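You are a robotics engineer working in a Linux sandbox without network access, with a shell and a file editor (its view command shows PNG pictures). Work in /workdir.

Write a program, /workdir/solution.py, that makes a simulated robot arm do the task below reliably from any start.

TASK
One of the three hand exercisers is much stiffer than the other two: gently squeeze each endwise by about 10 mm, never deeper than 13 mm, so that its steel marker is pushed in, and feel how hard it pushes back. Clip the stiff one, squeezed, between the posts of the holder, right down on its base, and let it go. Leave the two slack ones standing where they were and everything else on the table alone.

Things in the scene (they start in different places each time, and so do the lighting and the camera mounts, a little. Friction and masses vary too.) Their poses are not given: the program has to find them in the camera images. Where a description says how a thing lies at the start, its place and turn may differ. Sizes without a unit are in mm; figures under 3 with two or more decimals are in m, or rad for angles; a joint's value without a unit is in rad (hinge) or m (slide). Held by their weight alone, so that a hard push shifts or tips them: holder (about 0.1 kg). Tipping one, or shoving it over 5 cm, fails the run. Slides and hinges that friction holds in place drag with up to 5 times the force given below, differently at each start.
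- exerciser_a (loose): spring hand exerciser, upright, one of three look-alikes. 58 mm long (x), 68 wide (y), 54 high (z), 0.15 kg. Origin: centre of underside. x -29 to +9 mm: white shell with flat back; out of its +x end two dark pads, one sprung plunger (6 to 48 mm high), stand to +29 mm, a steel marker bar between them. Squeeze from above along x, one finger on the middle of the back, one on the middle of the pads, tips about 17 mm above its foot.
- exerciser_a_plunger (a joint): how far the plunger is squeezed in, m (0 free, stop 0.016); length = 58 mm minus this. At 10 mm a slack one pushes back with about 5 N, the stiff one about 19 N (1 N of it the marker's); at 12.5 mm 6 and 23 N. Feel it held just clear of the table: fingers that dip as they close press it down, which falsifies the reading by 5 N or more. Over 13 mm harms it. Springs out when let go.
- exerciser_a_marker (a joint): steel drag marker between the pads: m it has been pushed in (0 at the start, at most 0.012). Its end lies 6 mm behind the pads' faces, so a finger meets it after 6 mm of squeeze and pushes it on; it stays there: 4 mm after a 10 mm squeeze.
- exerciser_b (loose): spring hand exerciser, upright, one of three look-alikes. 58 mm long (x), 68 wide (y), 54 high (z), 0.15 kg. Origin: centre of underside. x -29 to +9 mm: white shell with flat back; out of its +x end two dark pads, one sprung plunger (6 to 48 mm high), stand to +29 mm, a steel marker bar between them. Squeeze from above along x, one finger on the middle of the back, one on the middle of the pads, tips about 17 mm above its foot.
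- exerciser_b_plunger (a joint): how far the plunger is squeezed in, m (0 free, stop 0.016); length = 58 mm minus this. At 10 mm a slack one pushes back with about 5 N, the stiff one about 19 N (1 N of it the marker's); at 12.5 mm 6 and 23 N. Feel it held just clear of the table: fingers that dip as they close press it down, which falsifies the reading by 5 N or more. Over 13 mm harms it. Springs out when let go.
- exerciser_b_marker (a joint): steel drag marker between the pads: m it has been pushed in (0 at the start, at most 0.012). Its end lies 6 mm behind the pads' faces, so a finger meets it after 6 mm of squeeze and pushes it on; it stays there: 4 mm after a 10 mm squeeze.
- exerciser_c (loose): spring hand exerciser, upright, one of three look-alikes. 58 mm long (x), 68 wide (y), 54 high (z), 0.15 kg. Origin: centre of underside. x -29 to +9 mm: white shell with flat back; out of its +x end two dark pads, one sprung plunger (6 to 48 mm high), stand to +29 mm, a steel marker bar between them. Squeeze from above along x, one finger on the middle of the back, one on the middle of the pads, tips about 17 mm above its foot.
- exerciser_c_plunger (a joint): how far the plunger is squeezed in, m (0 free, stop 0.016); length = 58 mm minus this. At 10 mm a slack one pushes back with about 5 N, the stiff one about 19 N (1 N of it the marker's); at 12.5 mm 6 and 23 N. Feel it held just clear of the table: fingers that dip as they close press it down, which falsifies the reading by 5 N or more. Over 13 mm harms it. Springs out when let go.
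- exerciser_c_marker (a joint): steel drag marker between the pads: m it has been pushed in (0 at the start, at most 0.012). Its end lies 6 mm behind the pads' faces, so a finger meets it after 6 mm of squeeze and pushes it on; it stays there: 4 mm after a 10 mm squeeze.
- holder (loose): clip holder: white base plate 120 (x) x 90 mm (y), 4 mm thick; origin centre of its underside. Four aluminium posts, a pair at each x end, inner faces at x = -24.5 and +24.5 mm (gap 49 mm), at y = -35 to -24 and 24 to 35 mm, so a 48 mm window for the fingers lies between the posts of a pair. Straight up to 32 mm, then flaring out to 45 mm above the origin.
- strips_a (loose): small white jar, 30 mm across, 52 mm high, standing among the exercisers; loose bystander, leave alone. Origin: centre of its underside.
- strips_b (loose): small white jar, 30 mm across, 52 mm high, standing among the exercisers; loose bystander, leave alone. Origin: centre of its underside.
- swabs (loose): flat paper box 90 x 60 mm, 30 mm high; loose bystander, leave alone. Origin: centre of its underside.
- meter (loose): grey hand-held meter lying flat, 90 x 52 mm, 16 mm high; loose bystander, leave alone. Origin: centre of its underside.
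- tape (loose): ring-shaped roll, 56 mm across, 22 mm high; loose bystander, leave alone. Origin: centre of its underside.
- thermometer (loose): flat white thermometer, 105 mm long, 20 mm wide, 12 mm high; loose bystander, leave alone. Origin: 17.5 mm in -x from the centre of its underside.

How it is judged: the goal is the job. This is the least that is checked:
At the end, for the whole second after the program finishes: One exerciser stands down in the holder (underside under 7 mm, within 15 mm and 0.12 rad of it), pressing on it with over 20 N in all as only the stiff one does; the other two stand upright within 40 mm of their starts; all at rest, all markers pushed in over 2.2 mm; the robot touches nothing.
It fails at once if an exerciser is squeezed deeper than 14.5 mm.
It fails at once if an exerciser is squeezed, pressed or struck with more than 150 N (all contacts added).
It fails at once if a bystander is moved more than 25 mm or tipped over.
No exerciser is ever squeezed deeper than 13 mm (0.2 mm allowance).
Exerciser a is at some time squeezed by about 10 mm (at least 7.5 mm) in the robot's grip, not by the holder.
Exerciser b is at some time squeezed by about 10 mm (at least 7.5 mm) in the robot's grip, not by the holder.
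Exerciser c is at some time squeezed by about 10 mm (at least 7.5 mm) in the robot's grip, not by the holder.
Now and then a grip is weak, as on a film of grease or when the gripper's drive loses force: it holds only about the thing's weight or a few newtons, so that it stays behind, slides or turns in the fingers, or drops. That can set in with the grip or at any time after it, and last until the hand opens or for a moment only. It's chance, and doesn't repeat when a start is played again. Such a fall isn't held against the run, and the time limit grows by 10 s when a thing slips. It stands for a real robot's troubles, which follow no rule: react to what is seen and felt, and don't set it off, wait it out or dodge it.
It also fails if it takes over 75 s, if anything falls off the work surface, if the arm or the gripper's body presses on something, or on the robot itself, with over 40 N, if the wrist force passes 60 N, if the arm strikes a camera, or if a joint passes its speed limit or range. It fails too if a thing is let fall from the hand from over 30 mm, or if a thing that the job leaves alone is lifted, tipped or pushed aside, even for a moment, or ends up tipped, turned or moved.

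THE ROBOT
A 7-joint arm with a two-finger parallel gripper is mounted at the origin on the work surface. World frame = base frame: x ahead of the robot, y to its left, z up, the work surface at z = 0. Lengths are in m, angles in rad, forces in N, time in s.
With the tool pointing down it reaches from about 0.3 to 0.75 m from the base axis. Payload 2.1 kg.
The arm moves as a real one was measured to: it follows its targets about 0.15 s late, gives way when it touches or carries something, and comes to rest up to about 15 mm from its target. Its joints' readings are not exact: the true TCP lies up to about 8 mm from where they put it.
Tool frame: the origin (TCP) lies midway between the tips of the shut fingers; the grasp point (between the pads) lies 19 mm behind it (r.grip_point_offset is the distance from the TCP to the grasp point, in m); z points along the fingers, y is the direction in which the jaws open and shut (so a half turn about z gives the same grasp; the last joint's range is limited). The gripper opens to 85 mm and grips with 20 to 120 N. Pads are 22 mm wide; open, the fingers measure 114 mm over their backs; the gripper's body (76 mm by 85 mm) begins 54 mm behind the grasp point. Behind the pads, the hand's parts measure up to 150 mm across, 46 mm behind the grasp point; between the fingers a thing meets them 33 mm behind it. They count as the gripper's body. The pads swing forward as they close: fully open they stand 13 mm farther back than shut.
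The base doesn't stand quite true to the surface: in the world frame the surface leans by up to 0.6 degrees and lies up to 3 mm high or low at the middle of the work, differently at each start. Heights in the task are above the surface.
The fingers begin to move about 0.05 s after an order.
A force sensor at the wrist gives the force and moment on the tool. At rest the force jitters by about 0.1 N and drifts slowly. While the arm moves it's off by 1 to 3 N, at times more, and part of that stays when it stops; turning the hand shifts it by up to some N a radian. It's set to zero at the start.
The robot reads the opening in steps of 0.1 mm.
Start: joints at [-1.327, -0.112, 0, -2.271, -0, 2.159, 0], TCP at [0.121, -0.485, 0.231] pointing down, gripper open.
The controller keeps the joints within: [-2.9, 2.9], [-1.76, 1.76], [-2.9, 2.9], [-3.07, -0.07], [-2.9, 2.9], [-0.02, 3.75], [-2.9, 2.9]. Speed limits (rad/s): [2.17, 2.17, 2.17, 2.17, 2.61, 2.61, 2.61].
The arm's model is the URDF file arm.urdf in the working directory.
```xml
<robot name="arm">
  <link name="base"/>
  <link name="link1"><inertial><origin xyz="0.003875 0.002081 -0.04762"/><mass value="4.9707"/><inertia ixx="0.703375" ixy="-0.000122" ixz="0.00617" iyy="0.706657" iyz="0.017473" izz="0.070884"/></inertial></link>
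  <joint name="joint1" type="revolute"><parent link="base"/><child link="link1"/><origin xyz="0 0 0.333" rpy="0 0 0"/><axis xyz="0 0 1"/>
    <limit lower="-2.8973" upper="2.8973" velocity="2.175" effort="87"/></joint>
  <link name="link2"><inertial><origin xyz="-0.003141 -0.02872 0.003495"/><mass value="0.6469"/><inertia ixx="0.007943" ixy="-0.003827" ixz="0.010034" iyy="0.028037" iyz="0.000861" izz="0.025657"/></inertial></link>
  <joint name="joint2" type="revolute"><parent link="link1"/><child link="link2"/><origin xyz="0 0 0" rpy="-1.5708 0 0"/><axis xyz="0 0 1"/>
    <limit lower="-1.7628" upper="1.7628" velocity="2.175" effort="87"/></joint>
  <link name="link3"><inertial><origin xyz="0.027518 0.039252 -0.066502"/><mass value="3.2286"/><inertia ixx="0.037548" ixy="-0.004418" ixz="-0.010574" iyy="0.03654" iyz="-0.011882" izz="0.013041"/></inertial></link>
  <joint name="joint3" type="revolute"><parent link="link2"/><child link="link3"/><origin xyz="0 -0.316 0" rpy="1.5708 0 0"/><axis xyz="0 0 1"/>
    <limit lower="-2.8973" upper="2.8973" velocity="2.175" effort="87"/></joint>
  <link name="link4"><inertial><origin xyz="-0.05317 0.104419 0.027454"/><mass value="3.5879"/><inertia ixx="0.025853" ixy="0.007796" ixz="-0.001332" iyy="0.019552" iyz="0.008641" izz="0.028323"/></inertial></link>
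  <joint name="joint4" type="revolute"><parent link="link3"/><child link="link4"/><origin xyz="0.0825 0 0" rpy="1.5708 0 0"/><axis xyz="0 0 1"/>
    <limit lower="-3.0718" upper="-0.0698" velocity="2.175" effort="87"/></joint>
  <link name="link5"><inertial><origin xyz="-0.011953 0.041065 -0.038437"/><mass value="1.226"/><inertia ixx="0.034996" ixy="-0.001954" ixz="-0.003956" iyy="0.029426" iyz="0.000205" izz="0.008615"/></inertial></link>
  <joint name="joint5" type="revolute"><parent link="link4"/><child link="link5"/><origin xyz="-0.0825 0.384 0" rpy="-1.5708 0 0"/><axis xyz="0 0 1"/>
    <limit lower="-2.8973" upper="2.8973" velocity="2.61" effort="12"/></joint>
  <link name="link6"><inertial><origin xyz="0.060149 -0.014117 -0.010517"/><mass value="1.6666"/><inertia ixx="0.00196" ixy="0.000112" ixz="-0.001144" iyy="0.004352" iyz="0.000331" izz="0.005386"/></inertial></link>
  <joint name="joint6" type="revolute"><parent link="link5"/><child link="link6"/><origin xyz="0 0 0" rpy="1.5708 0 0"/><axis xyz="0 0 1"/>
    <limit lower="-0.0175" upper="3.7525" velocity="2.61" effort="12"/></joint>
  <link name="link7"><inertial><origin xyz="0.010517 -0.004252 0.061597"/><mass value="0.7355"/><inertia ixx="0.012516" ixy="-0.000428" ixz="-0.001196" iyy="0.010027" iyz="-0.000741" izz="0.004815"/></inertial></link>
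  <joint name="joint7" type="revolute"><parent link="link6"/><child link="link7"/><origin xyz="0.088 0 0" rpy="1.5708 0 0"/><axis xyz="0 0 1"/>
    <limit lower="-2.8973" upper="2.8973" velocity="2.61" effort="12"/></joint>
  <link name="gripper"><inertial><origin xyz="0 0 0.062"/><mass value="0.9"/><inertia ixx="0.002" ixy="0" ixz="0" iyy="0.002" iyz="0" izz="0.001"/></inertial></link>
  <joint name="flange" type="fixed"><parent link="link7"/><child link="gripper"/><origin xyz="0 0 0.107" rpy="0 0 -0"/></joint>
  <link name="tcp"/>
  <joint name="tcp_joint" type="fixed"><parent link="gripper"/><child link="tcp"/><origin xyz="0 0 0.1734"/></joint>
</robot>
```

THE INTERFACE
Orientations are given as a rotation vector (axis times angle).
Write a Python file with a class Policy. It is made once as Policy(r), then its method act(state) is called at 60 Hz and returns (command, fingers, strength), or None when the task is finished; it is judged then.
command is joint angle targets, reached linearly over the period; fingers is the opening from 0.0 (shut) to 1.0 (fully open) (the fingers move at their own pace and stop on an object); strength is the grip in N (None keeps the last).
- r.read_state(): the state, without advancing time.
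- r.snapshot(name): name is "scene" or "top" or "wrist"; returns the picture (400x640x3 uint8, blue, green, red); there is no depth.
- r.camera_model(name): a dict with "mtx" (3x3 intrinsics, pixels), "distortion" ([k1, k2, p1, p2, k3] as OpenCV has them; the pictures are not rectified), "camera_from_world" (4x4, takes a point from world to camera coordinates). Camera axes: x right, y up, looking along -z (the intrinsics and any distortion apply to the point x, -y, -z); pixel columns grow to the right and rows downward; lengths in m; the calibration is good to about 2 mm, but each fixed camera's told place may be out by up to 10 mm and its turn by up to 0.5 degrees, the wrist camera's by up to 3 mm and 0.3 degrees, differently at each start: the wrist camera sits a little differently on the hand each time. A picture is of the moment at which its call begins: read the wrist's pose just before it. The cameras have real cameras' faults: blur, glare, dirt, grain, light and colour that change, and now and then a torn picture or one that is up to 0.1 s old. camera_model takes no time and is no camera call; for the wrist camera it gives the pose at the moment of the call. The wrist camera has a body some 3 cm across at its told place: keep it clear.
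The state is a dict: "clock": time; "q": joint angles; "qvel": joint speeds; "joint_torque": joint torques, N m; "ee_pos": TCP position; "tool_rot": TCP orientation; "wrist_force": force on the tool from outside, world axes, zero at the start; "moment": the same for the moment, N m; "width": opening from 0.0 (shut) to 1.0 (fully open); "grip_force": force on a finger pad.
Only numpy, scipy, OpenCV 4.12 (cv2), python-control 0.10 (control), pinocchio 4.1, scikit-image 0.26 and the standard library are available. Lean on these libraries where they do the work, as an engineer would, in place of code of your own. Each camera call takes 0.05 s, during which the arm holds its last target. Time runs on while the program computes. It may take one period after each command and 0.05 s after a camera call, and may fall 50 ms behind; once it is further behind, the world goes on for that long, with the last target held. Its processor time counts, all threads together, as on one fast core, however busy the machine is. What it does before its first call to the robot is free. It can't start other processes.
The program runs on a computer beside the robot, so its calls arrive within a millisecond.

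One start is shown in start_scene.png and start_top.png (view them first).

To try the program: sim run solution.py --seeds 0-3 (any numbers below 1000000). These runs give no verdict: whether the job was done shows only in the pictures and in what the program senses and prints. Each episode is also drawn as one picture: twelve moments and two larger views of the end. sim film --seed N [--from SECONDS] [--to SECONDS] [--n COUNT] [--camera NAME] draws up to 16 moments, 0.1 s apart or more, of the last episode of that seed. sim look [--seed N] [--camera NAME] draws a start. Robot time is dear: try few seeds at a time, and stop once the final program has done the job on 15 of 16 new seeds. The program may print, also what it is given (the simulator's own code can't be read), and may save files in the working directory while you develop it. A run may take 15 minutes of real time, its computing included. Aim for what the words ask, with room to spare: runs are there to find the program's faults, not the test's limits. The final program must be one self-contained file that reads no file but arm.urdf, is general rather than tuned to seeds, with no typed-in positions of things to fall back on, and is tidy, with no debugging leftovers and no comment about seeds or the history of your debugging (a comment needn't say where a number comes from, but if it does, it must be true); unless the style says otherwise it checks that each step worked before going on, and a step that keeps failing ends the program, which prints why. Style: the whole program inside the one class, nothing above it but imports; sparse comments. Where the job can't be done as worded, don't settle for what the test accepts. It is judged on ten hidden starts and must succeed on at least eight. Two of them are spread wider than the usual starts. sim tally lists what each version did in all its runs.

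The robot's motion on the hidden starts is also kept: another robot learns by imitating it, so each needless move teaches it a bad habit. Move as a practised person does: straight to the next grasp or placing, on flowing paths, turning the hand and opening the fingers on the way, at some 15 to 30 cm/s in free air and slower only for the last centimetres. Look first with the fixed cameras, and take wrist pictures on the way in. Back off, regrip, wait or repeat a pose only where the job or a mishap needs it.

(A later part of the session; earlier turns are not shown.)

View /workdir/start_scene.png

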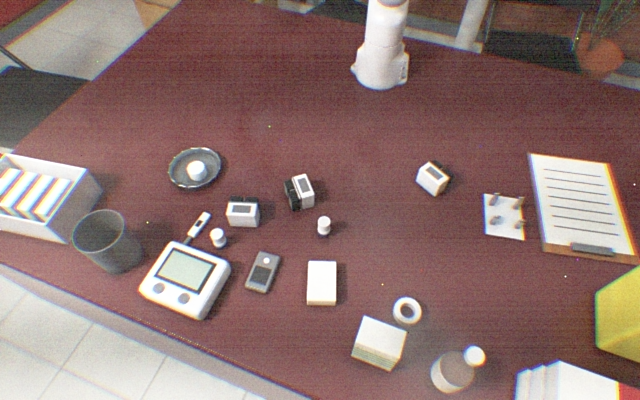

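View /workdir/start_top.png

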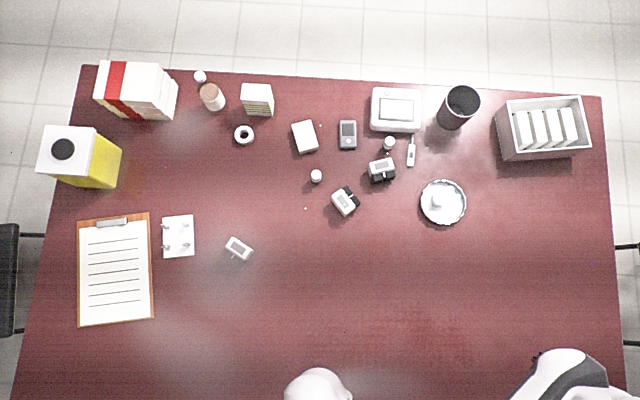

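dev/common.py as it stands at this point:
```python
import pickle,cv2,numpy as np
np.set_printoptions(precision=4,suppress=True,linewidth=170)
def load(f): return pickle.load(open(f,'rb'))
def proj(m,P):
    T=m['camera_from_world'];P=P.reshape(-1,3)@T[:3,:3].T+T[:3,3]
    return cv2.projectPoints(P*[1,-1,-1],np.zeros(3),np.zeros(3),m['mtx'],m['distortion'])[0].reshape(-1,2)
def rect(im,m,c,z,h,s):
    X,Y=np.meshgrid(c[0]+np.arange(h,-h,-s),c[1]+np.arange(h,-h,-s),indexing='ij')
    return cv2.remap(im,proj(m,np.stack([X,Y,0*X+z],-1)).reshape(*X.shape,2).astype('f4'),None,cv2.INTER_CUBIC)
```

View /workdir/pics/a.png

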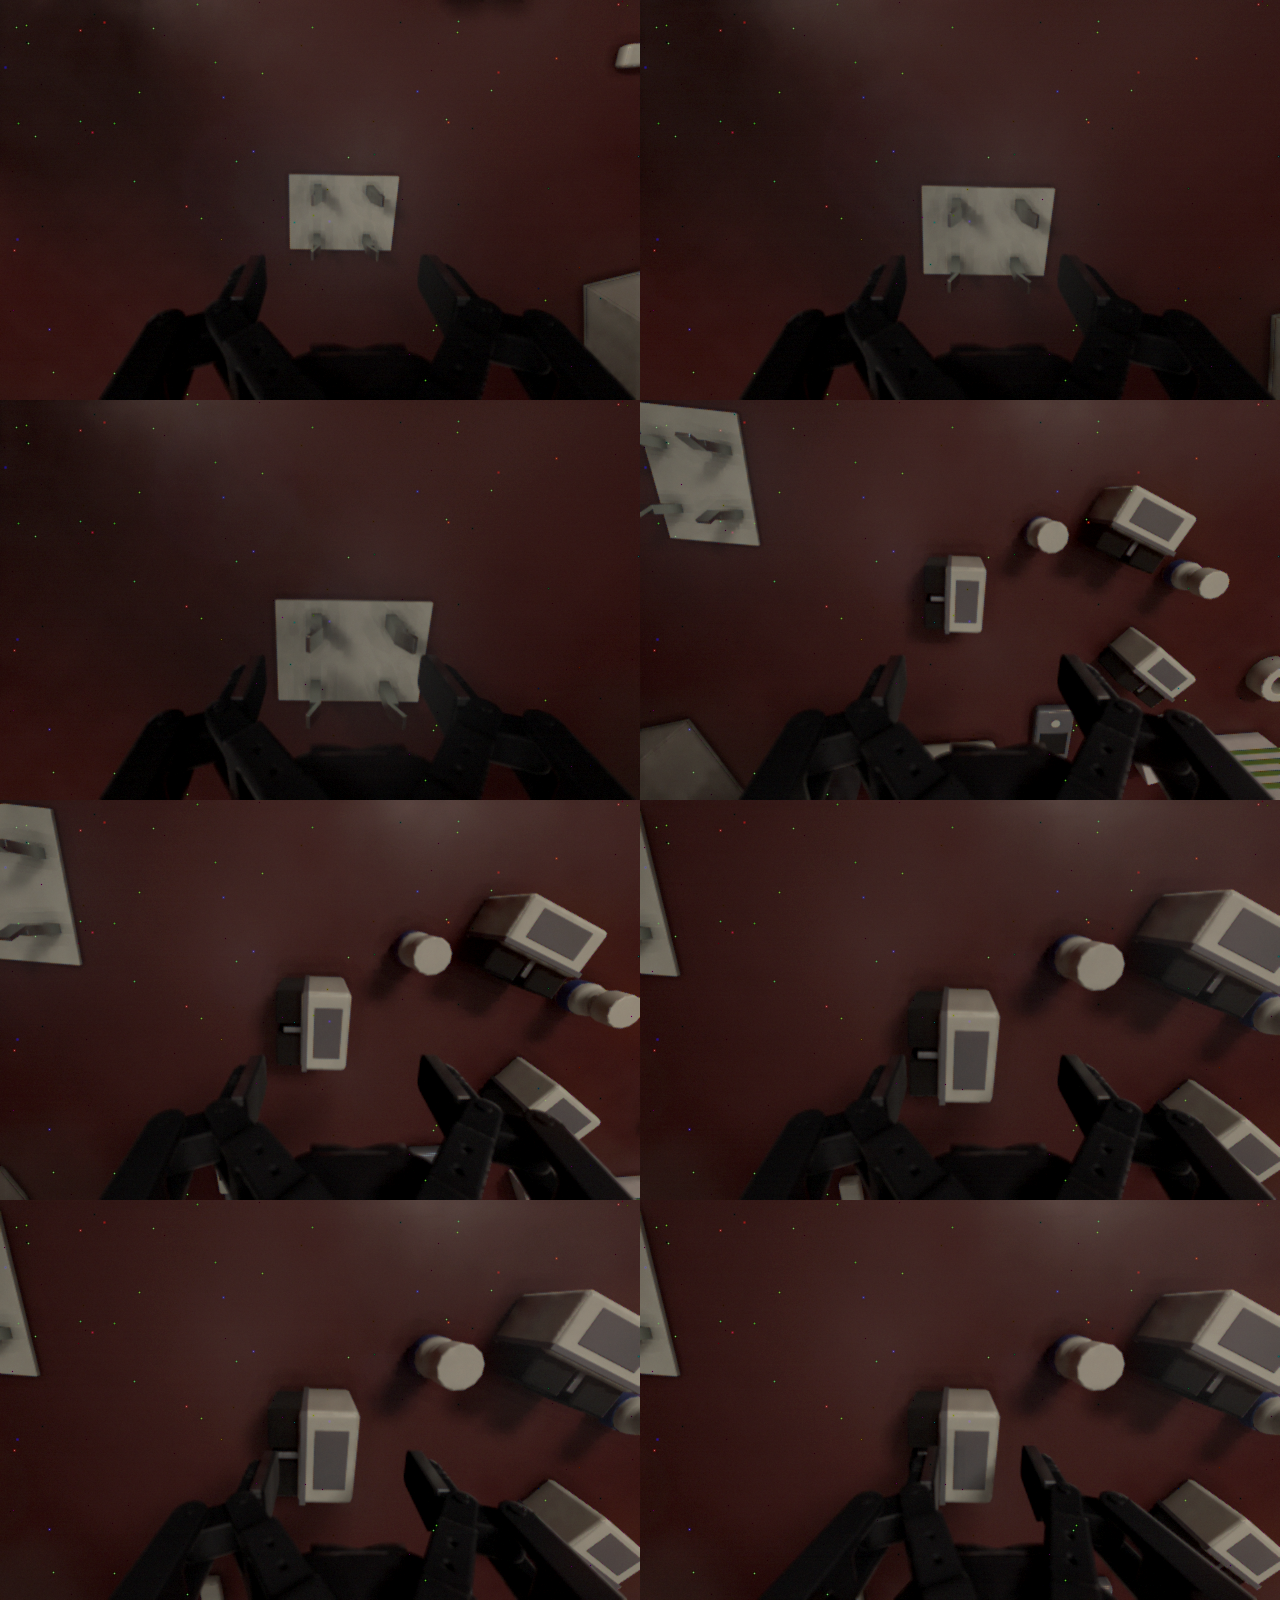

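```bash
cd /workdir; cp data/probe.pkl data/probe1.pkl; cat > dev/ident.py <<'E'
import sys;sys.path.insert(0,'dev')
from common import *
import pinocchio as pin
from scipy.optimize import least_squares
L,P=load(sys.argv[1])
m=pin.buildModelFromUrdf('arm.urdf');d=m.createData();f=m.getFrameId('gripper')
A=lambda k:np.array([l[k] for l in L])
t,q,v,tau,qc=A('clock'),A('q'),A('qvel'),A('joint_torque'),A('qc')
g=np.array([pin.computeGeneralizedGravity(m,d,x).copy() for x in q])
a=np.gradient(v,t,axis=0)
Ma=np.array([pin.rnea(m,d,*x).copy() for x in zip(q,v,a)])-g
for i in range(0,150,6): print(i,(tau-g)[i].round(2),v[i].round(3))
for fn in ('gripper','tcp'):
 J=np.array([pin.computeFrameJacobian(m,d,x,m.getFrameId(fn),pin.LOCAL_WORLD_ALIGNED).copy() for x in q])
 for lag in (1,2,3,4):
  e=np.roll(qc,lag,0)-q
  cols=[]
  for x in (e,-v):
    for j in range(7): c=np.zeros_like(x);c[:,j]=x[:,j];cols.append(c)
    for s in (slice(0,3),slice(3,6)): cols.append(np.einsum('nij,nik,nk->nj',J[:,s],J[:,s],x))
  for x in (-np.sign(v),-a,np.ones_like(v)):
    for j in range(7): c=np.zeros_like(x);c[:,j]=x[:,j];cols.append(c)
  X=np.stack(cols,-1);k=abs(v)>.01;k[:5]=0
  X2=np.delete(X,[7],-1);y=Ma-750*X[...,7];sc=np.linalg.lstsq(X[k],Ma[k],rcond=None)[0]
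  print(fn,lag,'rms',np.std(X[k]@sc-Ma[k]).round(3),np.std(Ma[k]).round(3));print(' K',sc[:9].round(1),'D',sc[9:18].round(1),'\n f',sc[18:25].round(2),'I',sc[25:32].round(2),'b',sc[32:].round(2))
E
python3 dev/ident.py data/probe1.pkl;python3 - <<'E'
import sys;sys.path.insert(0,'dev')
from common import *
L,P=load('data/probe.pkl')
cv2.imwrite('pics/a.png',np.hstack([cv2.resize(cv2.convertScaleAbs(P[i][2][y:y+170,x:x+w],alpha=1.7),None,fx=4,fy=4,interpolation=cv2.INTER_CUBIC) for i,y,x,w in((5,160,250,130),(4,60,450,170),(2,180,270,170))]))
E
```

View /workdir/pics/a.png

```text
0 [ 0.16 -0.41  0.28  0.36  0.06  0.1  -0.01] [-0.001 -0.     0.001  0.001  0.001  0.     0.001]
6 [ 0.27 -0.13  0.19 -0.09 -0.01  0.08  0.02] [-0.     0.001 -0.     0.     0.001  0.002 -0.   ]
12 [ 0.74 -0.05  0.55 -0.2   0.07  0.1   0.03] [ 0.001  0.003  0.    -0.001  0.001 -0.    -0.001]
18 [ 2.45  0.06  2.17 -0.51  0.33  0.1   0.39] [ 0.035  0.003 -0.002 -0.02   0.     0.001 -0.   ]
24 [ 3.74 -0.03  3.32 -0.54  0.48  0.37  0.59] [ 0.174  0.001  0.005 -0.057  0.001  0.     0.225]
30 [ 3.39  0.05  3.25 -0.65  0.51  0.9   0.58] [ 0.341  0.004  0.033 -0.092 -0.     0.013  0.53 ]
36 [ 2.72  0.37  2.47 -0.68  0.47  0.76  0.57] [ 0.491  0.024  0.049 -0.132 -0.001  0.134  0.793]
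42 [ 1.94  0.47  1.88 -0.44  0.55  0.85  0.65] [ 0.611  0.067  0.042 -0.139 -0.     0.205  0.994]
48 [ 1.42  0.56  1.34 -0.15  0.48  0.83  0.57] [ 0.694  0.132  0.028 -0.098 -0.001  0.243  1.136]
54 [ 0.83  0.54  0.87 -0.03  0.35  0.87  0.45] [ 0.733  0.209  0.016 -0.018 -0.001  0.253  1.208]
60 [0.33 0.34 0.39 1.27 0.35 0.76 0.51] [ 0.719  0.257  0.009 -0.002 -0.     0.3    1.202]
66 [-0.19 -0.25 -0.24  2.46  0.26  0.97  0.52] [0.655 0.302 0.001 0.084 0.001 0.25  1.119]
72 [-0.52 -0.16 -0.7   2.34  0.24  0.87  0.44] [ 0.544  0.339 -0.     0.204  0.     0.157  0.966]
78 [-0.74 -0.55 -1.15  1.81  0.21  0.93  0.39] [ 0.41   0.337  0.001  0.256 -0.     0.084  0.771]
84 [-0.71 -0.83 -1.58  1.72  0.14  0.84  0.44] [0.275 0.291 0.001 0.237 0.    0.038 0.552]
90 [-0.72 -1.37 -1.72  1.84  0.2   0.88  0.42] [0.15  0.207 0.001 0.176 0.    0.006 0.338]
96 [-0.22 -1.3  -1.6   1.82  0.11  0.82  0.59] [ 0.05   0.107 -0.007  0.098  0.     0.001  0.154]
102 [ 0.67 -0.96 -0.71  1.78  0.21  0.75  0.44] [-0.001  0.024 -0.022  0.029 -0.001 -0.001  0.033]
108 [ 1.32 -0.65  0.02  1.74  0.21  0.63  0.52] [-0.    -0.001 -0.022  0.004 -0.     0.    -0.   ]
114 [ 1.33 -0.53 -0.02  1.81  0.28  0.82  0.47] [-0.     0.001 -0.001 -0.001  0.     0.     0.005]
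120 [ 1.26 -0.55 -0.05  1.79  0.26  0.71  0.54] [-0.    -0.001 -0.     0.001 -0.001  0.001  0.004]
126 [ 1.28 -0.54 -0.02  1.78  0.22  0.72  0.47] [ 0.     0.     0.001  0.    -0.     0.001  0.001]
132 [ 1.27 -0.54 -0.04  1.78  0.2   0.72  0.44] [-0.001 -0.001 -0.     0.001  0.001 -0.001 -0.   ]
138 [ 1.15 -0.58 -0.02  1.73  0.22  0.67  0.45] [ 0.001  0.     0.001 -0.001  0.001  0.001  0.002]
144 [1.29 0.64 0.   0.71 0.25 0.68 0.49] [ 0.     0.006  0.001  0.    -0.    -0.     0.001]
gripper 1 rms 0.168 1.016
 K [-67.3 -15.4  38.7 -14.4  -0.    7.4   5.9 242.3   6.1] D [-8.4 -2.5 -1.4 -2.  -0.   1.2  0.9 27.7  1.3] 
 f [-0.44  0.27  0.07 -0.03 -0.    0.26  0.28] I [-1.16 -1.16 -1.06 -0.29  0.    0.09  0.13] b [ 0.44  0.22  0.33 -0.41  0.   -0.02 -0.04]
gripper 2 rms 0.16 1.016
 K [-55.8 -10.4  46.3  -9.2   0.    9.    7.6 299.7   8.3] D [-5.7 -1.3 -0.3 -0.7 -0.   1.3  1.  28.7  1.6] 
 f [-0.33  0.41  0.21  0.09 -0.    0.35  0.35] I [-0.87 -0.94 -0.93 -0.2  -0.    0.09  0.14] b [ 0.33  0.34  0.3  -0.45  0.   -0.02 -0.05]
gripper 3 rms 0.143 1.016
 K [-29.8  -2.6  53.6  -1.2  -0.   11.6   9.3 388.8  11. ] D [-1.6  0.5  1.2  1.1 -0.   1.4  1.2 30.4  1.9] 
 f [-0.11  0.6   0.41  0.27 -0.    0.47  0.43] I [-0.5  -0.64 -0.74 -0.1   0.    0.07  0.13] b [ 0.11  0.53  0.2  -0.52  0.   -0.02 -0.06]
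gripper 4 rms 0.112 1.016
 K [  1.6   8.7  56.2   9.8   0.   15.8  10.9 525.7  14.4] D [ 2.2  3.   3.2  3.2 -0.   1.5  1.2 32.7  2.2] 
 f [ 0.16  0.86  0.65  0.52 -0.    0.65  0.52] I [-0.15 -0.25 -0.51  0.01 -0.    0.06  0.1 ] b [-0.16  0.83 -0.02 -0.63  0.   -0.01 -0.07]
tcp 1 rms 0.197 1.016
 K [-45.1   5.9 119.2 -18.5  -0.   16.4   5.1 181.7   3.9] D [-3.6  1.3  3.8 -2.7 -0.   2.3  0.7 13.6  0.9] 
 f [-0.31  0.36  0.57 -0.01  0.    0.69  0.21] I [-1.18 -1.02 -0.72 -0.4   0.    0.23  0.1 ] b [ 0.31  0.29  1.05 -0.45  0.    0.05 -0.03]
tcp 2 rms 0.198 1.016
 K [-17.8  15.1 130.4 -15.6  -0.   20.7   4.7 209.3   3.8] D [ 0.7  2.9  4.4 -1.9  0.   2.7  0.6 12.6  0.8] 
 f [-0.1   0.47  0.69  0.07  0.    0.83  0.19] I [-0.89 -0.85 -0.61 -0.35  0.    0.24  0.07] b [ 0.1   0.39  1.1  -0.49  0.    0.08 -0.03]
tcp 3 rms 0.199 1.016
 K [ 30.8  26.1 135.3 -12.9  -0.   25.9   2.2 244.1   2.2] D [ 6.2  4.6  4.1 -1.   0.   3.   0.3 12.   0.4] 
 f [0.27 0.59 0.79 0.16 0.   0.97 0.09] I [-0.57 -0.68 -0.52 -0.3   0.    0.25  0.02] b [-0.27  0.51  1.07 -0.52  0.    0.11 -0.01]
tcp 4 rms 0.2 1.016
 K [ 77.5  37.3 129.1 -11.7  -0.   31.5  -2.4 280.8  -1.5] D [ 9.8  6.   2.8 -0.6 -0.   3.4 -0.3 11.8 -0.3] 
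 f [ 0.61  0.68  0.8   0.23 -0.    1.07 -0.08] I [-0.42 -0.58 -0.49 -0.3   0.    0.25 -0.02] b [-0.61  0.64  0.98 -0.55  0.    0.14  0.01]
```

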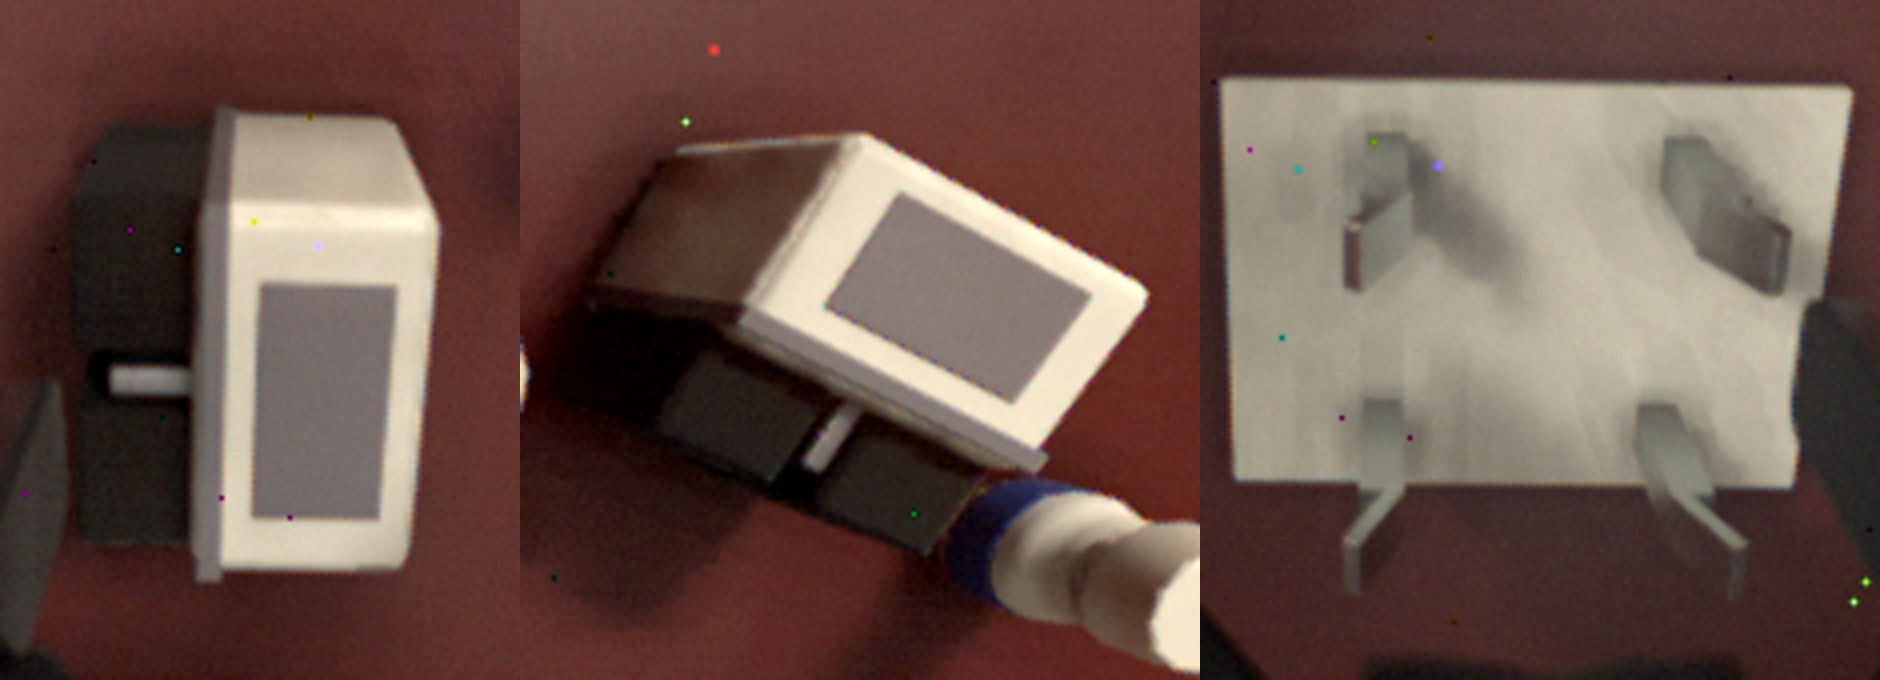

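```bash
cd /workdir; cat > dev/ident.py <<'E'
import sys;sys.path.insert(0,'dev')
from common import *
import pinocchio as pin
L,P=load(sys.argv[1])
m=pin.buildModelFromUrdf('arm.urdf');d=m.createData()
A=lambda k:np.array([l[k] for l in L])
t,q,v,tau,qc=A('clock'),A('q'),A('qvel'),A('joint_torque'),A('qc')
g=np.array([pin.computeGeneralizedGravity(m,d,x).copy() for x in q])
a=np.gradient(v,t,axis=0)
Ma=np.array([pin.rnea(m,d,*x).copy() for x in zip(q,v,a)])-g
y=tau-g
for fn in ('gripper','tcp'):
 J=np.array([pin.computeFrameJacobian(m,d,x,m.getFrameId(fn),pin.LOCAL_WORLD_ALIGNED).copy() for x in q])
 for lag in (1,2,3,4,5,6):
  e=np.roll(qc,lag,0)-q
  cols=[]
  for x in (e,-v):
    for j in range(7): c=np.zeros_like(x);c[:,j]=x[:,j];cols.append(c)
    for s in (slice(0,3),slice(3,6)): cols.append(np.einsum('nij,nik,nk->nj',J[:,s],J[:,s],x))
  for x in (np.ones_like(v),):
    for j in range(7): c=np.zeros_like(x);c[:,j]=x[:,j];cols.append(c)
  X=np.stack(cols,-1);k=v>-9;k[:7]=0
  sc=np.linalg.lstsq(X[k],y[k],rcond=None)[0]
  print(fn,lag,'rms',np.std(X[k]@sc-y[k]).round(3),' K',sc[:9].round(1),'D',sc[9:18].round(1),'b',sc[18:].round(2))
for j in range(7):
  k=abs(v[:,j])>.01
  if k.sum()<9: continue
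  X=np.c_[v[:,j]>0,v[:,j]<0,v[:,j],a[:,j]][k];s=np.linalg.lstsq(X,(y-Ma)[k,j],rcond=None)[0];print(j+1,s,np.std(X@s-(y-Ma)[k,j]))
E
python3 dev/ident.py data/probe1.pkl
```

```text
gripper 1 rms 0.271  K [  14.6   34.    71.3   13.6 -393.    22.7    9.   357.5    8.9] D [ 4.7  4.6 12.4  0.3  5.   2.5  1.2 35.   2. ] b [ 0.58 -0.58  0.48  0.66 -0.04  0.2  -0.09]
gripper 2 rms 0.229  K [  17.1   33.3   66.    16.5 -230.6   23.8   10.   429.6   10.2] D [ 4.7  4.9 11.8  1.5  4.4  2.6  1.3 37.8  2.1] b [ 0.52 -0.45  0.39  0.54 -0.04  0.17 -0.08]
gripper 3 rms 0.18  K [ 22.   32.3  61.3  19.6  75.2  24.6  10.6 514.4  11.6] D [ 4.8  5.2 10.7  2.7  3.9  2.5  1.3 39.8  2.1] b [ 0.42 -0.3   0.31  0.4  -0.03  0.13 -0.08]
gripper 4 rms 0.125  K [ 30.1  31.3  57.9  22.3 536.9  25.2  10.8 609.4  12.9] D [ 5.   5.7  9.4  4.   3.6  2.3  1.2 39.9  2.1] b [ 0.28 -0.13  0.25  0.25 -0.01  0.08 -0.07]
gripper 5 rms 0.074  K [  39.6   30.8   56.7   24.5 1142.1   25.4   10.5  707.9   14.1] D [ 5.   6.5  7.9  5.   3.4  2.   1.  37.4  2. ] b [ 0.12  0.05  0.22  0.09 -0.    0.03 -0.07]
gripper 6 rms 0.076  K [  45.    31.6   58.8   25.5 1854.2   25.4   10.   797.7   14.9] D [ 4.5  7.4  6.6  5.7  3.5  1.6  0.8 31.2  1.8] b [ 0.02  0.22  0.23 -0.05  0.01 -0.01 -0.07]
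tcp 1 rms 0.287  K [   48.9    54.4   114.9    15.5 -3932.4    17.7    11.9   265.4     5. ] D [  9.7   6.9  14.6  -0.5 -14.6   2.5   1.8  22.7   1.2] b [ 0.22 -0.56  1.19  0.54 -0.15  0.11 -0.09]
tcp 2 rms 0.261  K [   64.1    59.6   117.2    18.8 -3492.8    18.1    13.7   302.3     5.2] D [ 10.7   7.5  15.    0.4 -14.6   2.5   2.   22.9   1.1] b [ 0.   -0.45  1.23  0.44 -0.14  0.07 -0.08]
tcp 3 rms 0.239  K [   83.6    65.5   120.5    22.1 -2963.6    18.4    15.2   341.3     5.2] D [ 11.7   8.2  15.1   1.3 -14.5   2.5   2.   22.1   1.1] b [-0.27 -0.34  1.28  0.34 -0.13  0.04 -0.07]
tcp 4 rms 0.227  K [  104.4    71.8   124.7    24.9 -2362.8    18.4    16.5   380.8     5.1] D [ 12.2   8.8  15.2   2.  -14.2   2.4   2.   20.1   0.9] b [-0.56 -0.23  1.35  0.24 -0.12  0.   -0.07]
tcp 5 rms 0.232  K [  118.     78.4   129.5    26.9 -1705.5    18.3    17.4   417.9     4.7] D [ 11.4   9.2  15.1   2.4 -13.8   2.2   1.9  16.8   0.8] b [-0.75 -0.12  1.42  0.15 -0.12 -0.03 -0.06]
tcp 6 rms 0.255  K [  114.5    84.8   134.8    27.9 -1031.4    18.3    18.    447.9     4.1] D [  9.3   9.4  15.    2.5 -13.3   1.9   1.7  11.9   0.6] b [-0.68 -0.03  1.5   0.08 -0.11 -0.06 -0.06]
1 [ 1.0967  0.     -0.5778  0.1151] 0.14312087659286335
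2 [-0.0701 -2.3127  0.0352  0.1966] 0.15016388410084408
3 [ 0.6104 -0.2161  6.9727  0.3609] 0.16091839221471632
4 [ 1.7065 -0.0245  0.2335  0.0256] 0.10609027169228154
6 [ 0.9099 -0.9288  0.0622  0.0483] 0.05950680093944917
7 [ 0.5382 -0.4679 -0.0482  0.0278] 0.06335992869571591
```

```bash
cd /workdir; python3 - <<'E'
import sys;sys.path.insert(0,'dev')
from common import *
ims=[];bad=[]
for s in range(24):
    d=load(f'data/s{s}.pkl')
    df=[np.abs(cv2.blur(d[n][0],(5,5)).astype(int)-cv2.blur(d[n][1],(5,5))).mean().round(1) for n in('top','scene','wrist')]
    print(s,df,end='; ')
    ims.append(d['scene'][0][80:340,110:580])
cv2.imwrite('pics/a.png',np.vstack([np.hstack(ims[i:i+4]) for i in range(0,24,4)]))
cv2.imwrite('pics/b.png',np.vstack([np.hstack([cv2.resize(load(f'data/s{s}.pkl')['wrist'][0],(320,200)) for s in range(i,i+6)]) for i in range(0,24,6)]))
E
```

View /workdir/pics/a.png

View /workdir/pics/b.png

```text
0 [np.float64(0.1), np.float64(9.2), np.float64(1.0)]; 1 [np.float64(0.2), np.float64(3.2), np.float64(0.5)]; 2 [np.float64(3.5), np.float64(2.1), np.float64(0.5)]; 3 [np.float64(0.7), np.float64(2.2), np.float64(0.2)]; 4 [np.float64(5.0), np.float64(6.3), np.float64(1.2)]; 5 [np.float64(0.1), np.float64(2.6), np.float64(0.8)]; 6 [np.float64(4.4), np.float64(1.0), np.float64(5.8)]; 7 [np.float64(0.7), np.float64(0.9), np.float64(2.3)]; 8 [np.float64(7.1), np.float64(0.1), np.float64(3.4)]; 9 [np.float64(2.9), np.float64(0.4), np.float64(1.5)]; 10 [np.float64(0.6), np.float64(0.3), np.float64(0.2)]; 11 [np.float64(18.4), np.float64(0.1), np.float64(1.4)]; 12 [np.float64(0.6), np.float64(1.0), np.float64(5.3)]; 13 [np.float64(2.1), np.float64(0.4), np.float64(2.6)]; 14 [np.float64(14.9), np.float64(14.7), np.float64(1.5)]; 15 [np.float64(0.4), np.float64(2.4), np.float64(2.0)]; 16 [np.float64(1.9), np.float64(1.6), np.float64(11.3)]; 17 [np.float64(4.7), np.float64(2.4), np.float64(3.2)]; 18 [np.float64(0.6), np.float64(9.0), np.float64(1.2)];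 19 [np.float64(0.1), np.float64(0.9), np.float64(5.3)]; 20 [np.float64(25.9), np.float64(0.2), np.float64(1.3)]; 21 [np.float64(1.0), np.float64(0.1), np.float64(1.4)]; 22 [np.float64(17.3), np.float64(0.1), np.float64(2.4)]; 23 [np.float64(0.1), np.float64(1.4), np.float64(2.4)];
```

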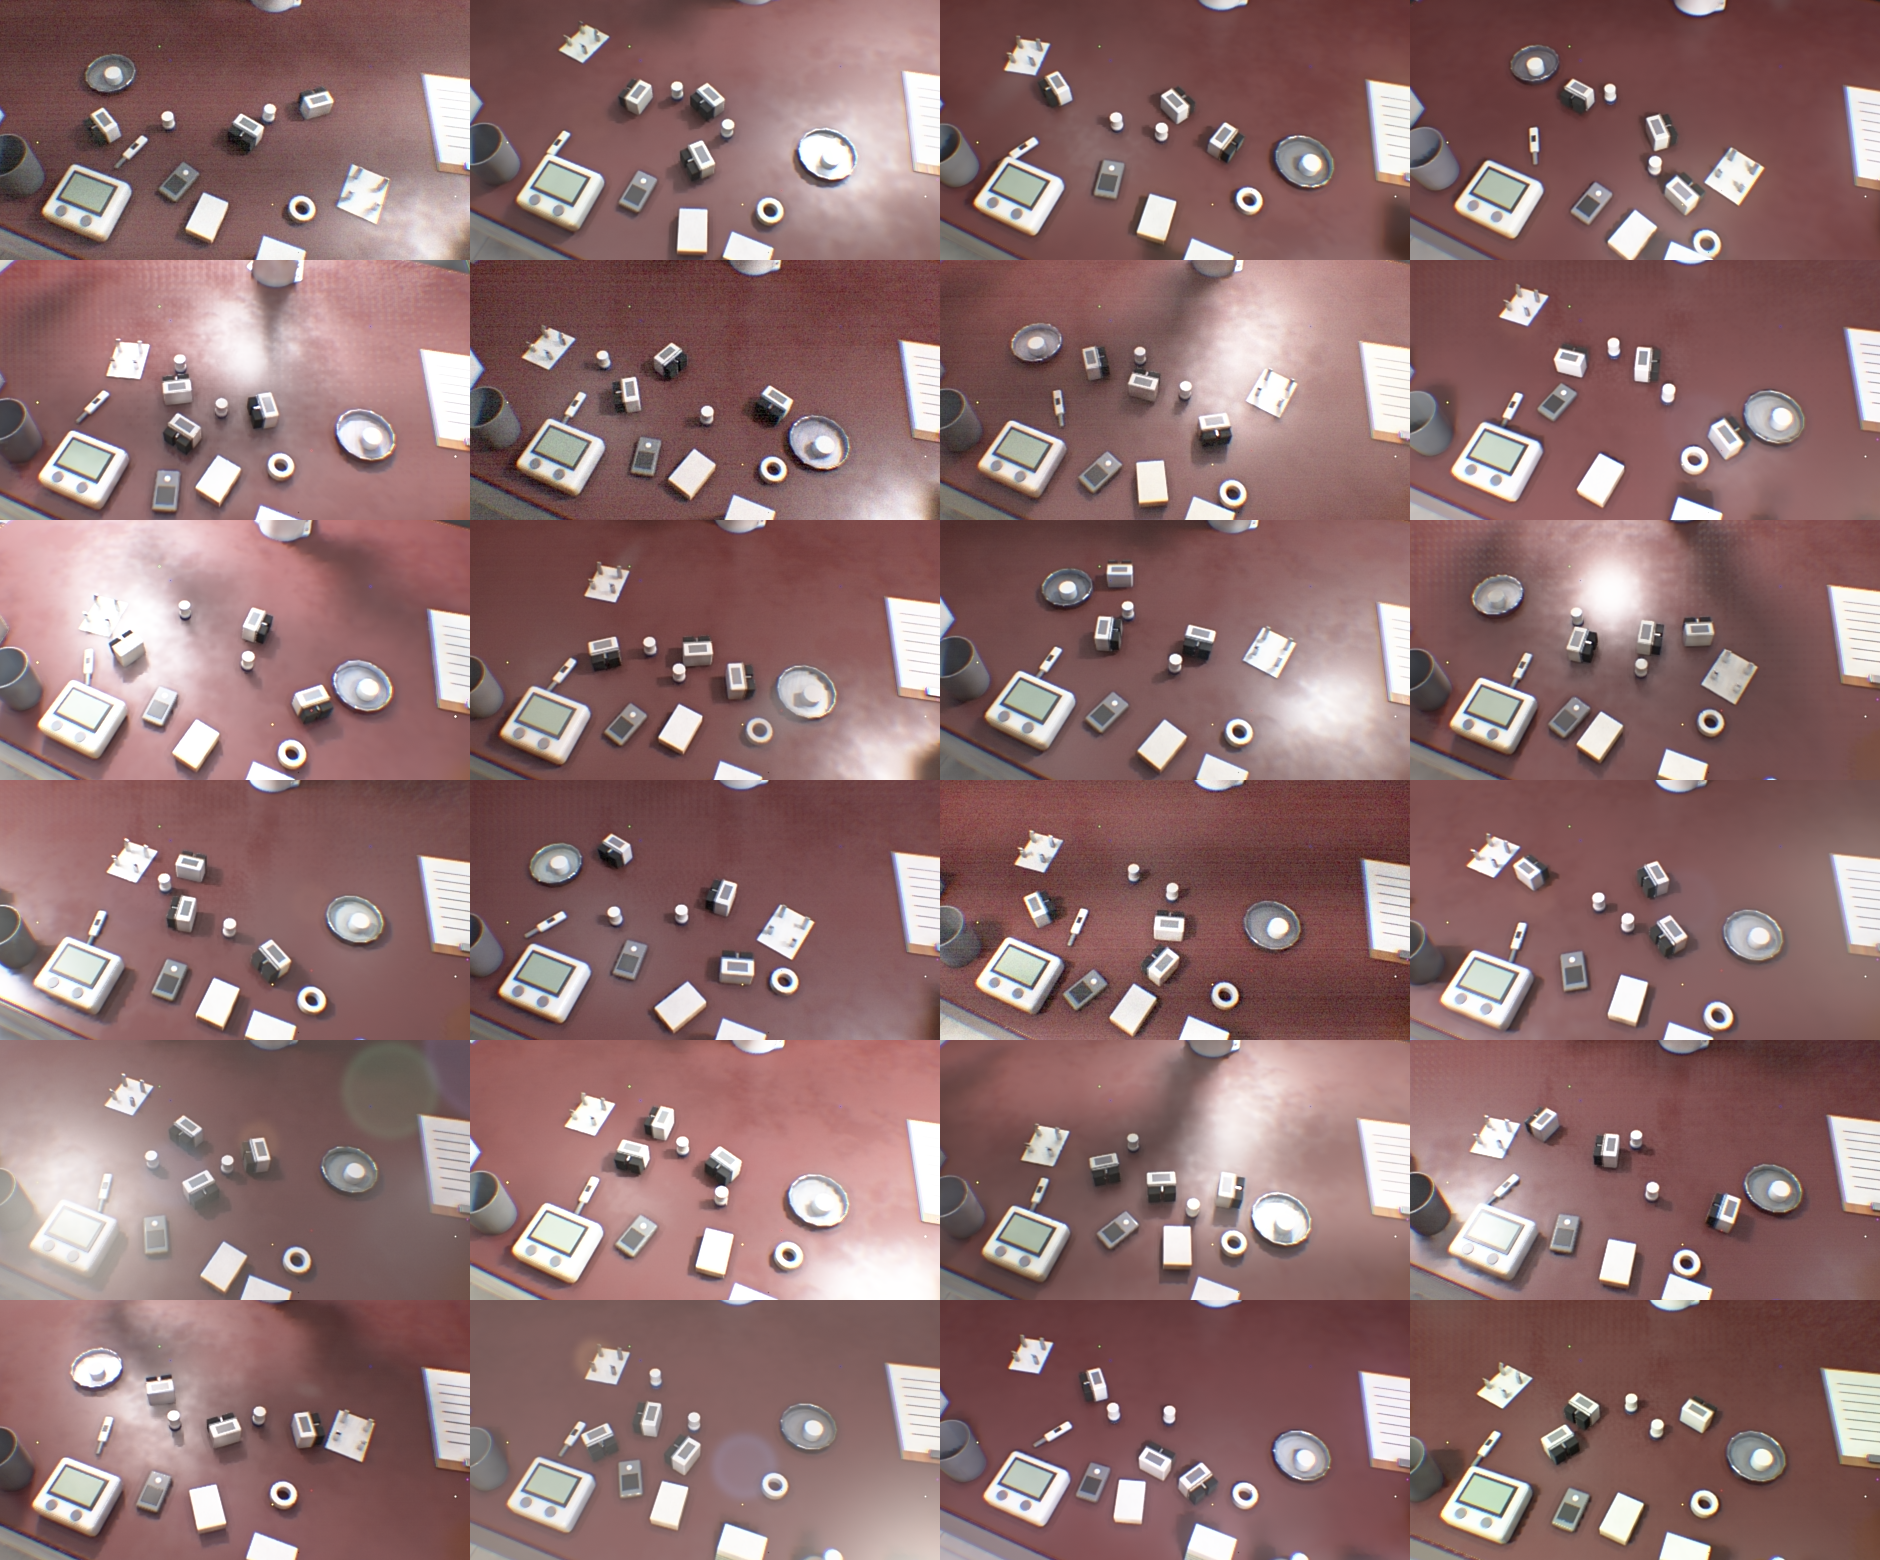

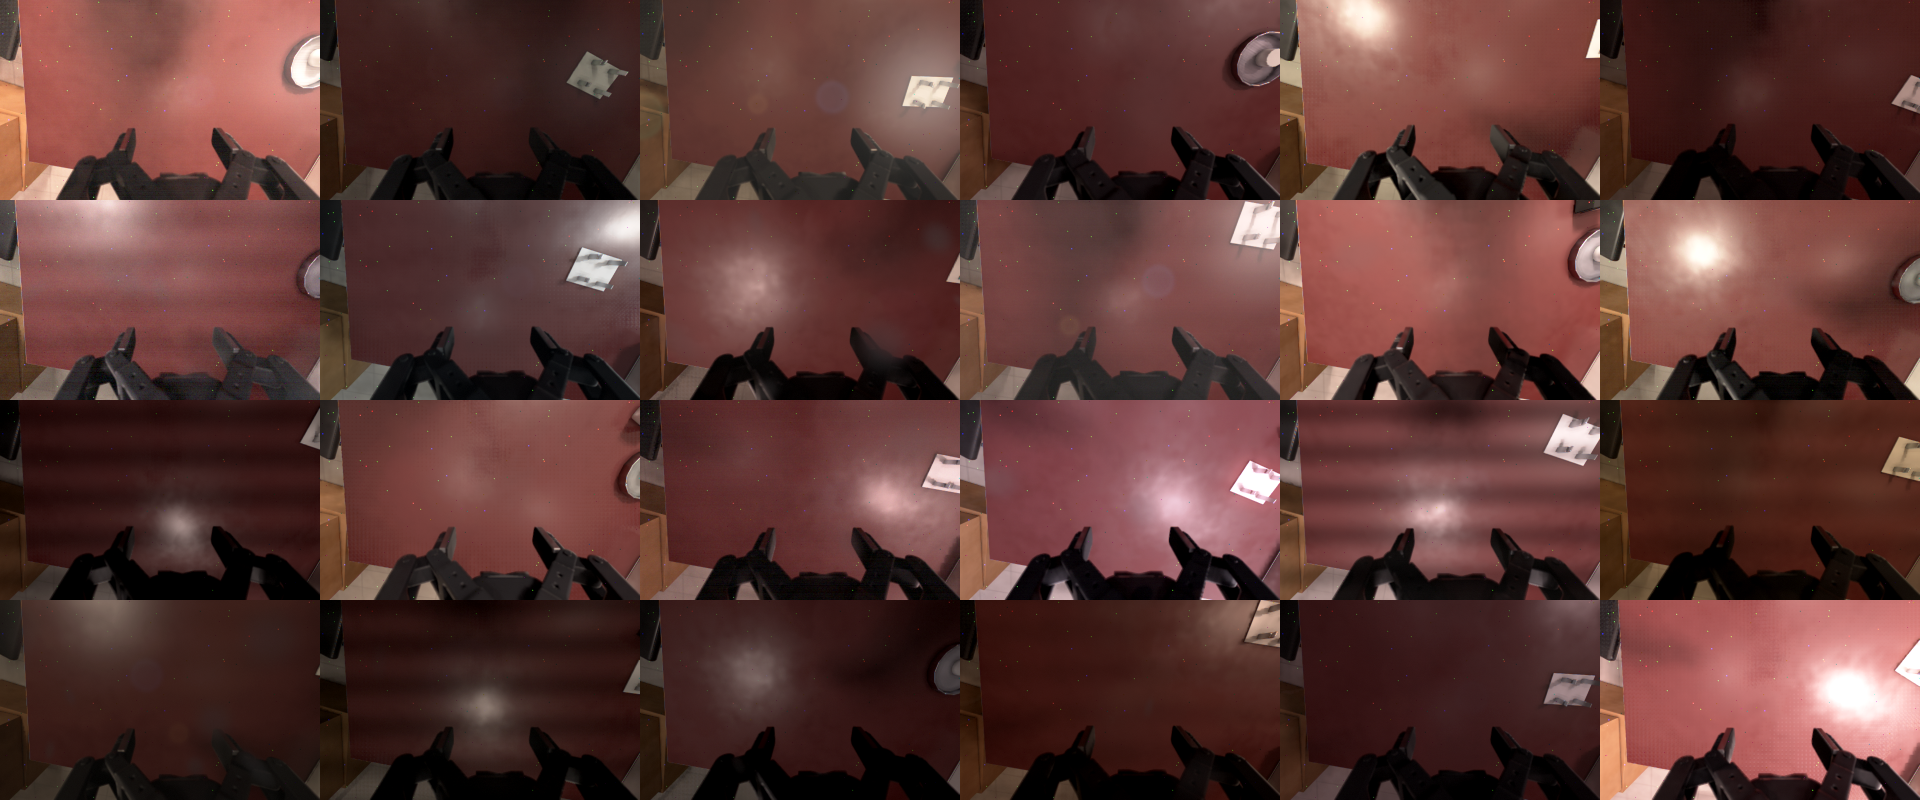

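```bash
cd /workdir; cat > dev/meas.py <<'E'
import sys;sys.path.insert(0,'dev')
from common import *
from scipy.optimize import least_squares
from scipy.ndimage import map_coordinates as mc
from scipy.spatial.transform import Rotation as R
L,P=load('data/probe1.pkl')
def W(p,X): return X@R.from_euler('z',p[3]).as_matrix().T+p[:3]
def pts(hx,hy):
    s=np.linspace(-.8,.8,12);o=s*0+1
    return np.vstack([np.c_[hx*o,hy*s,0*s],np.c_[-hx*o,hy*s,0*s],np.c_[hx*s,hy*o,0*s],np.c_[hx*s,-hy*o,0*s]])
N=np.repeat([[1,0,0],[-1,0,0],[0,1,0],[0,-1,0]],12,0)*1e-3
def ray(m,uv,z):
    T=np.linalg.inv(m['camera_from_world']);d=T[:3,:3]@[(uv[0]-319.5)/268.5,-(uv[1]-199.5)/268.5,-1];return T[:3,3]+d*(z-T[2,3])/d[2]
def fit(idx,p,sg):
  for rng in (6,4,3,2):
    obs=[]
    for i in idx:
        m=P[i][1];g=cv2.medianBlur(P[i][2][...,1],3).astype('f4');X=pts(*p[4:]);u=proj(m,W(p,X));n=proj(m,W(p,X+N))-u;n/=np.linalg.norm(n,axis=1)[:,None]
        t=np.arange(-rng,rng,.1);f=lambda t:mc(g,(u[:,None]+n[:,None]*t[:,None])[...,::-1].transpose(2,0,1),order=1)
        k=(sg*(f(t+1)-f(t-1))).argmax(1);obs.append((m,u+n*t[k][:,None],n))
    r=least_squares(lambda p:np.concatenate([((proj(m,W(p,pts(*p[4:])))-u)*n).sum(1) for m,u,n in obs]),p,loss='cauchy',f_scale=.4,x_scale=.001);p=r.x
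  print(p*1000,np.median(abs(r.fun)));return p
p=fit([3,4,5],np.r_[ray(P[5][1],(331.5,260),.054),-1.62,.01,.021],1)
fit([0,1,2],np.r_[ray(P[1][1],(347,233),.004),-.17,.06,.045],-1)
p2=fit([3,4,5],np.r_[ray(P[4][1],(559,134),.054),-.55,.01,.021],1)
ims=[]
for q,i in((p,3),(p,5),(p2,3),(p2,4)):
    X,Y=np.meshgrid(np.arange(-40,50,.2),np.arange(-50,50,.2));im=cv2.remap(P[i][2],proj(P[i][1],W(q,np.c_[X.ravel(),Y.ravel(),0*X.ravel()]/1e3)).reshape(*X.shape,2).astype('f4'),None,cv2.INTER_CUBIC);im=cv2.convertScaleAbs(im,alpha=1.6)
    cv2.rectangle(im,(200-95,250-170),(200+95,250+170),(0,255,0),1);ims.append(im)
cv2.imwrite('pics/a.png',np.hstack(ims))
E
python3 dev/meas.py
```

View /workdir/pics/a.png

```text
[  544.2866  -139.41      58.6348 -1701.3239    10.7155    21.4135] 0.38812798030244283
[ 410.6579 -391.7889   -2.2395 -171.9302   62.1678   47.6141] 0.4435502223108032
[ 483.0125   26.1365   59.4171 -503.6843   10.458    20.9083] 0.1486302861441458
```

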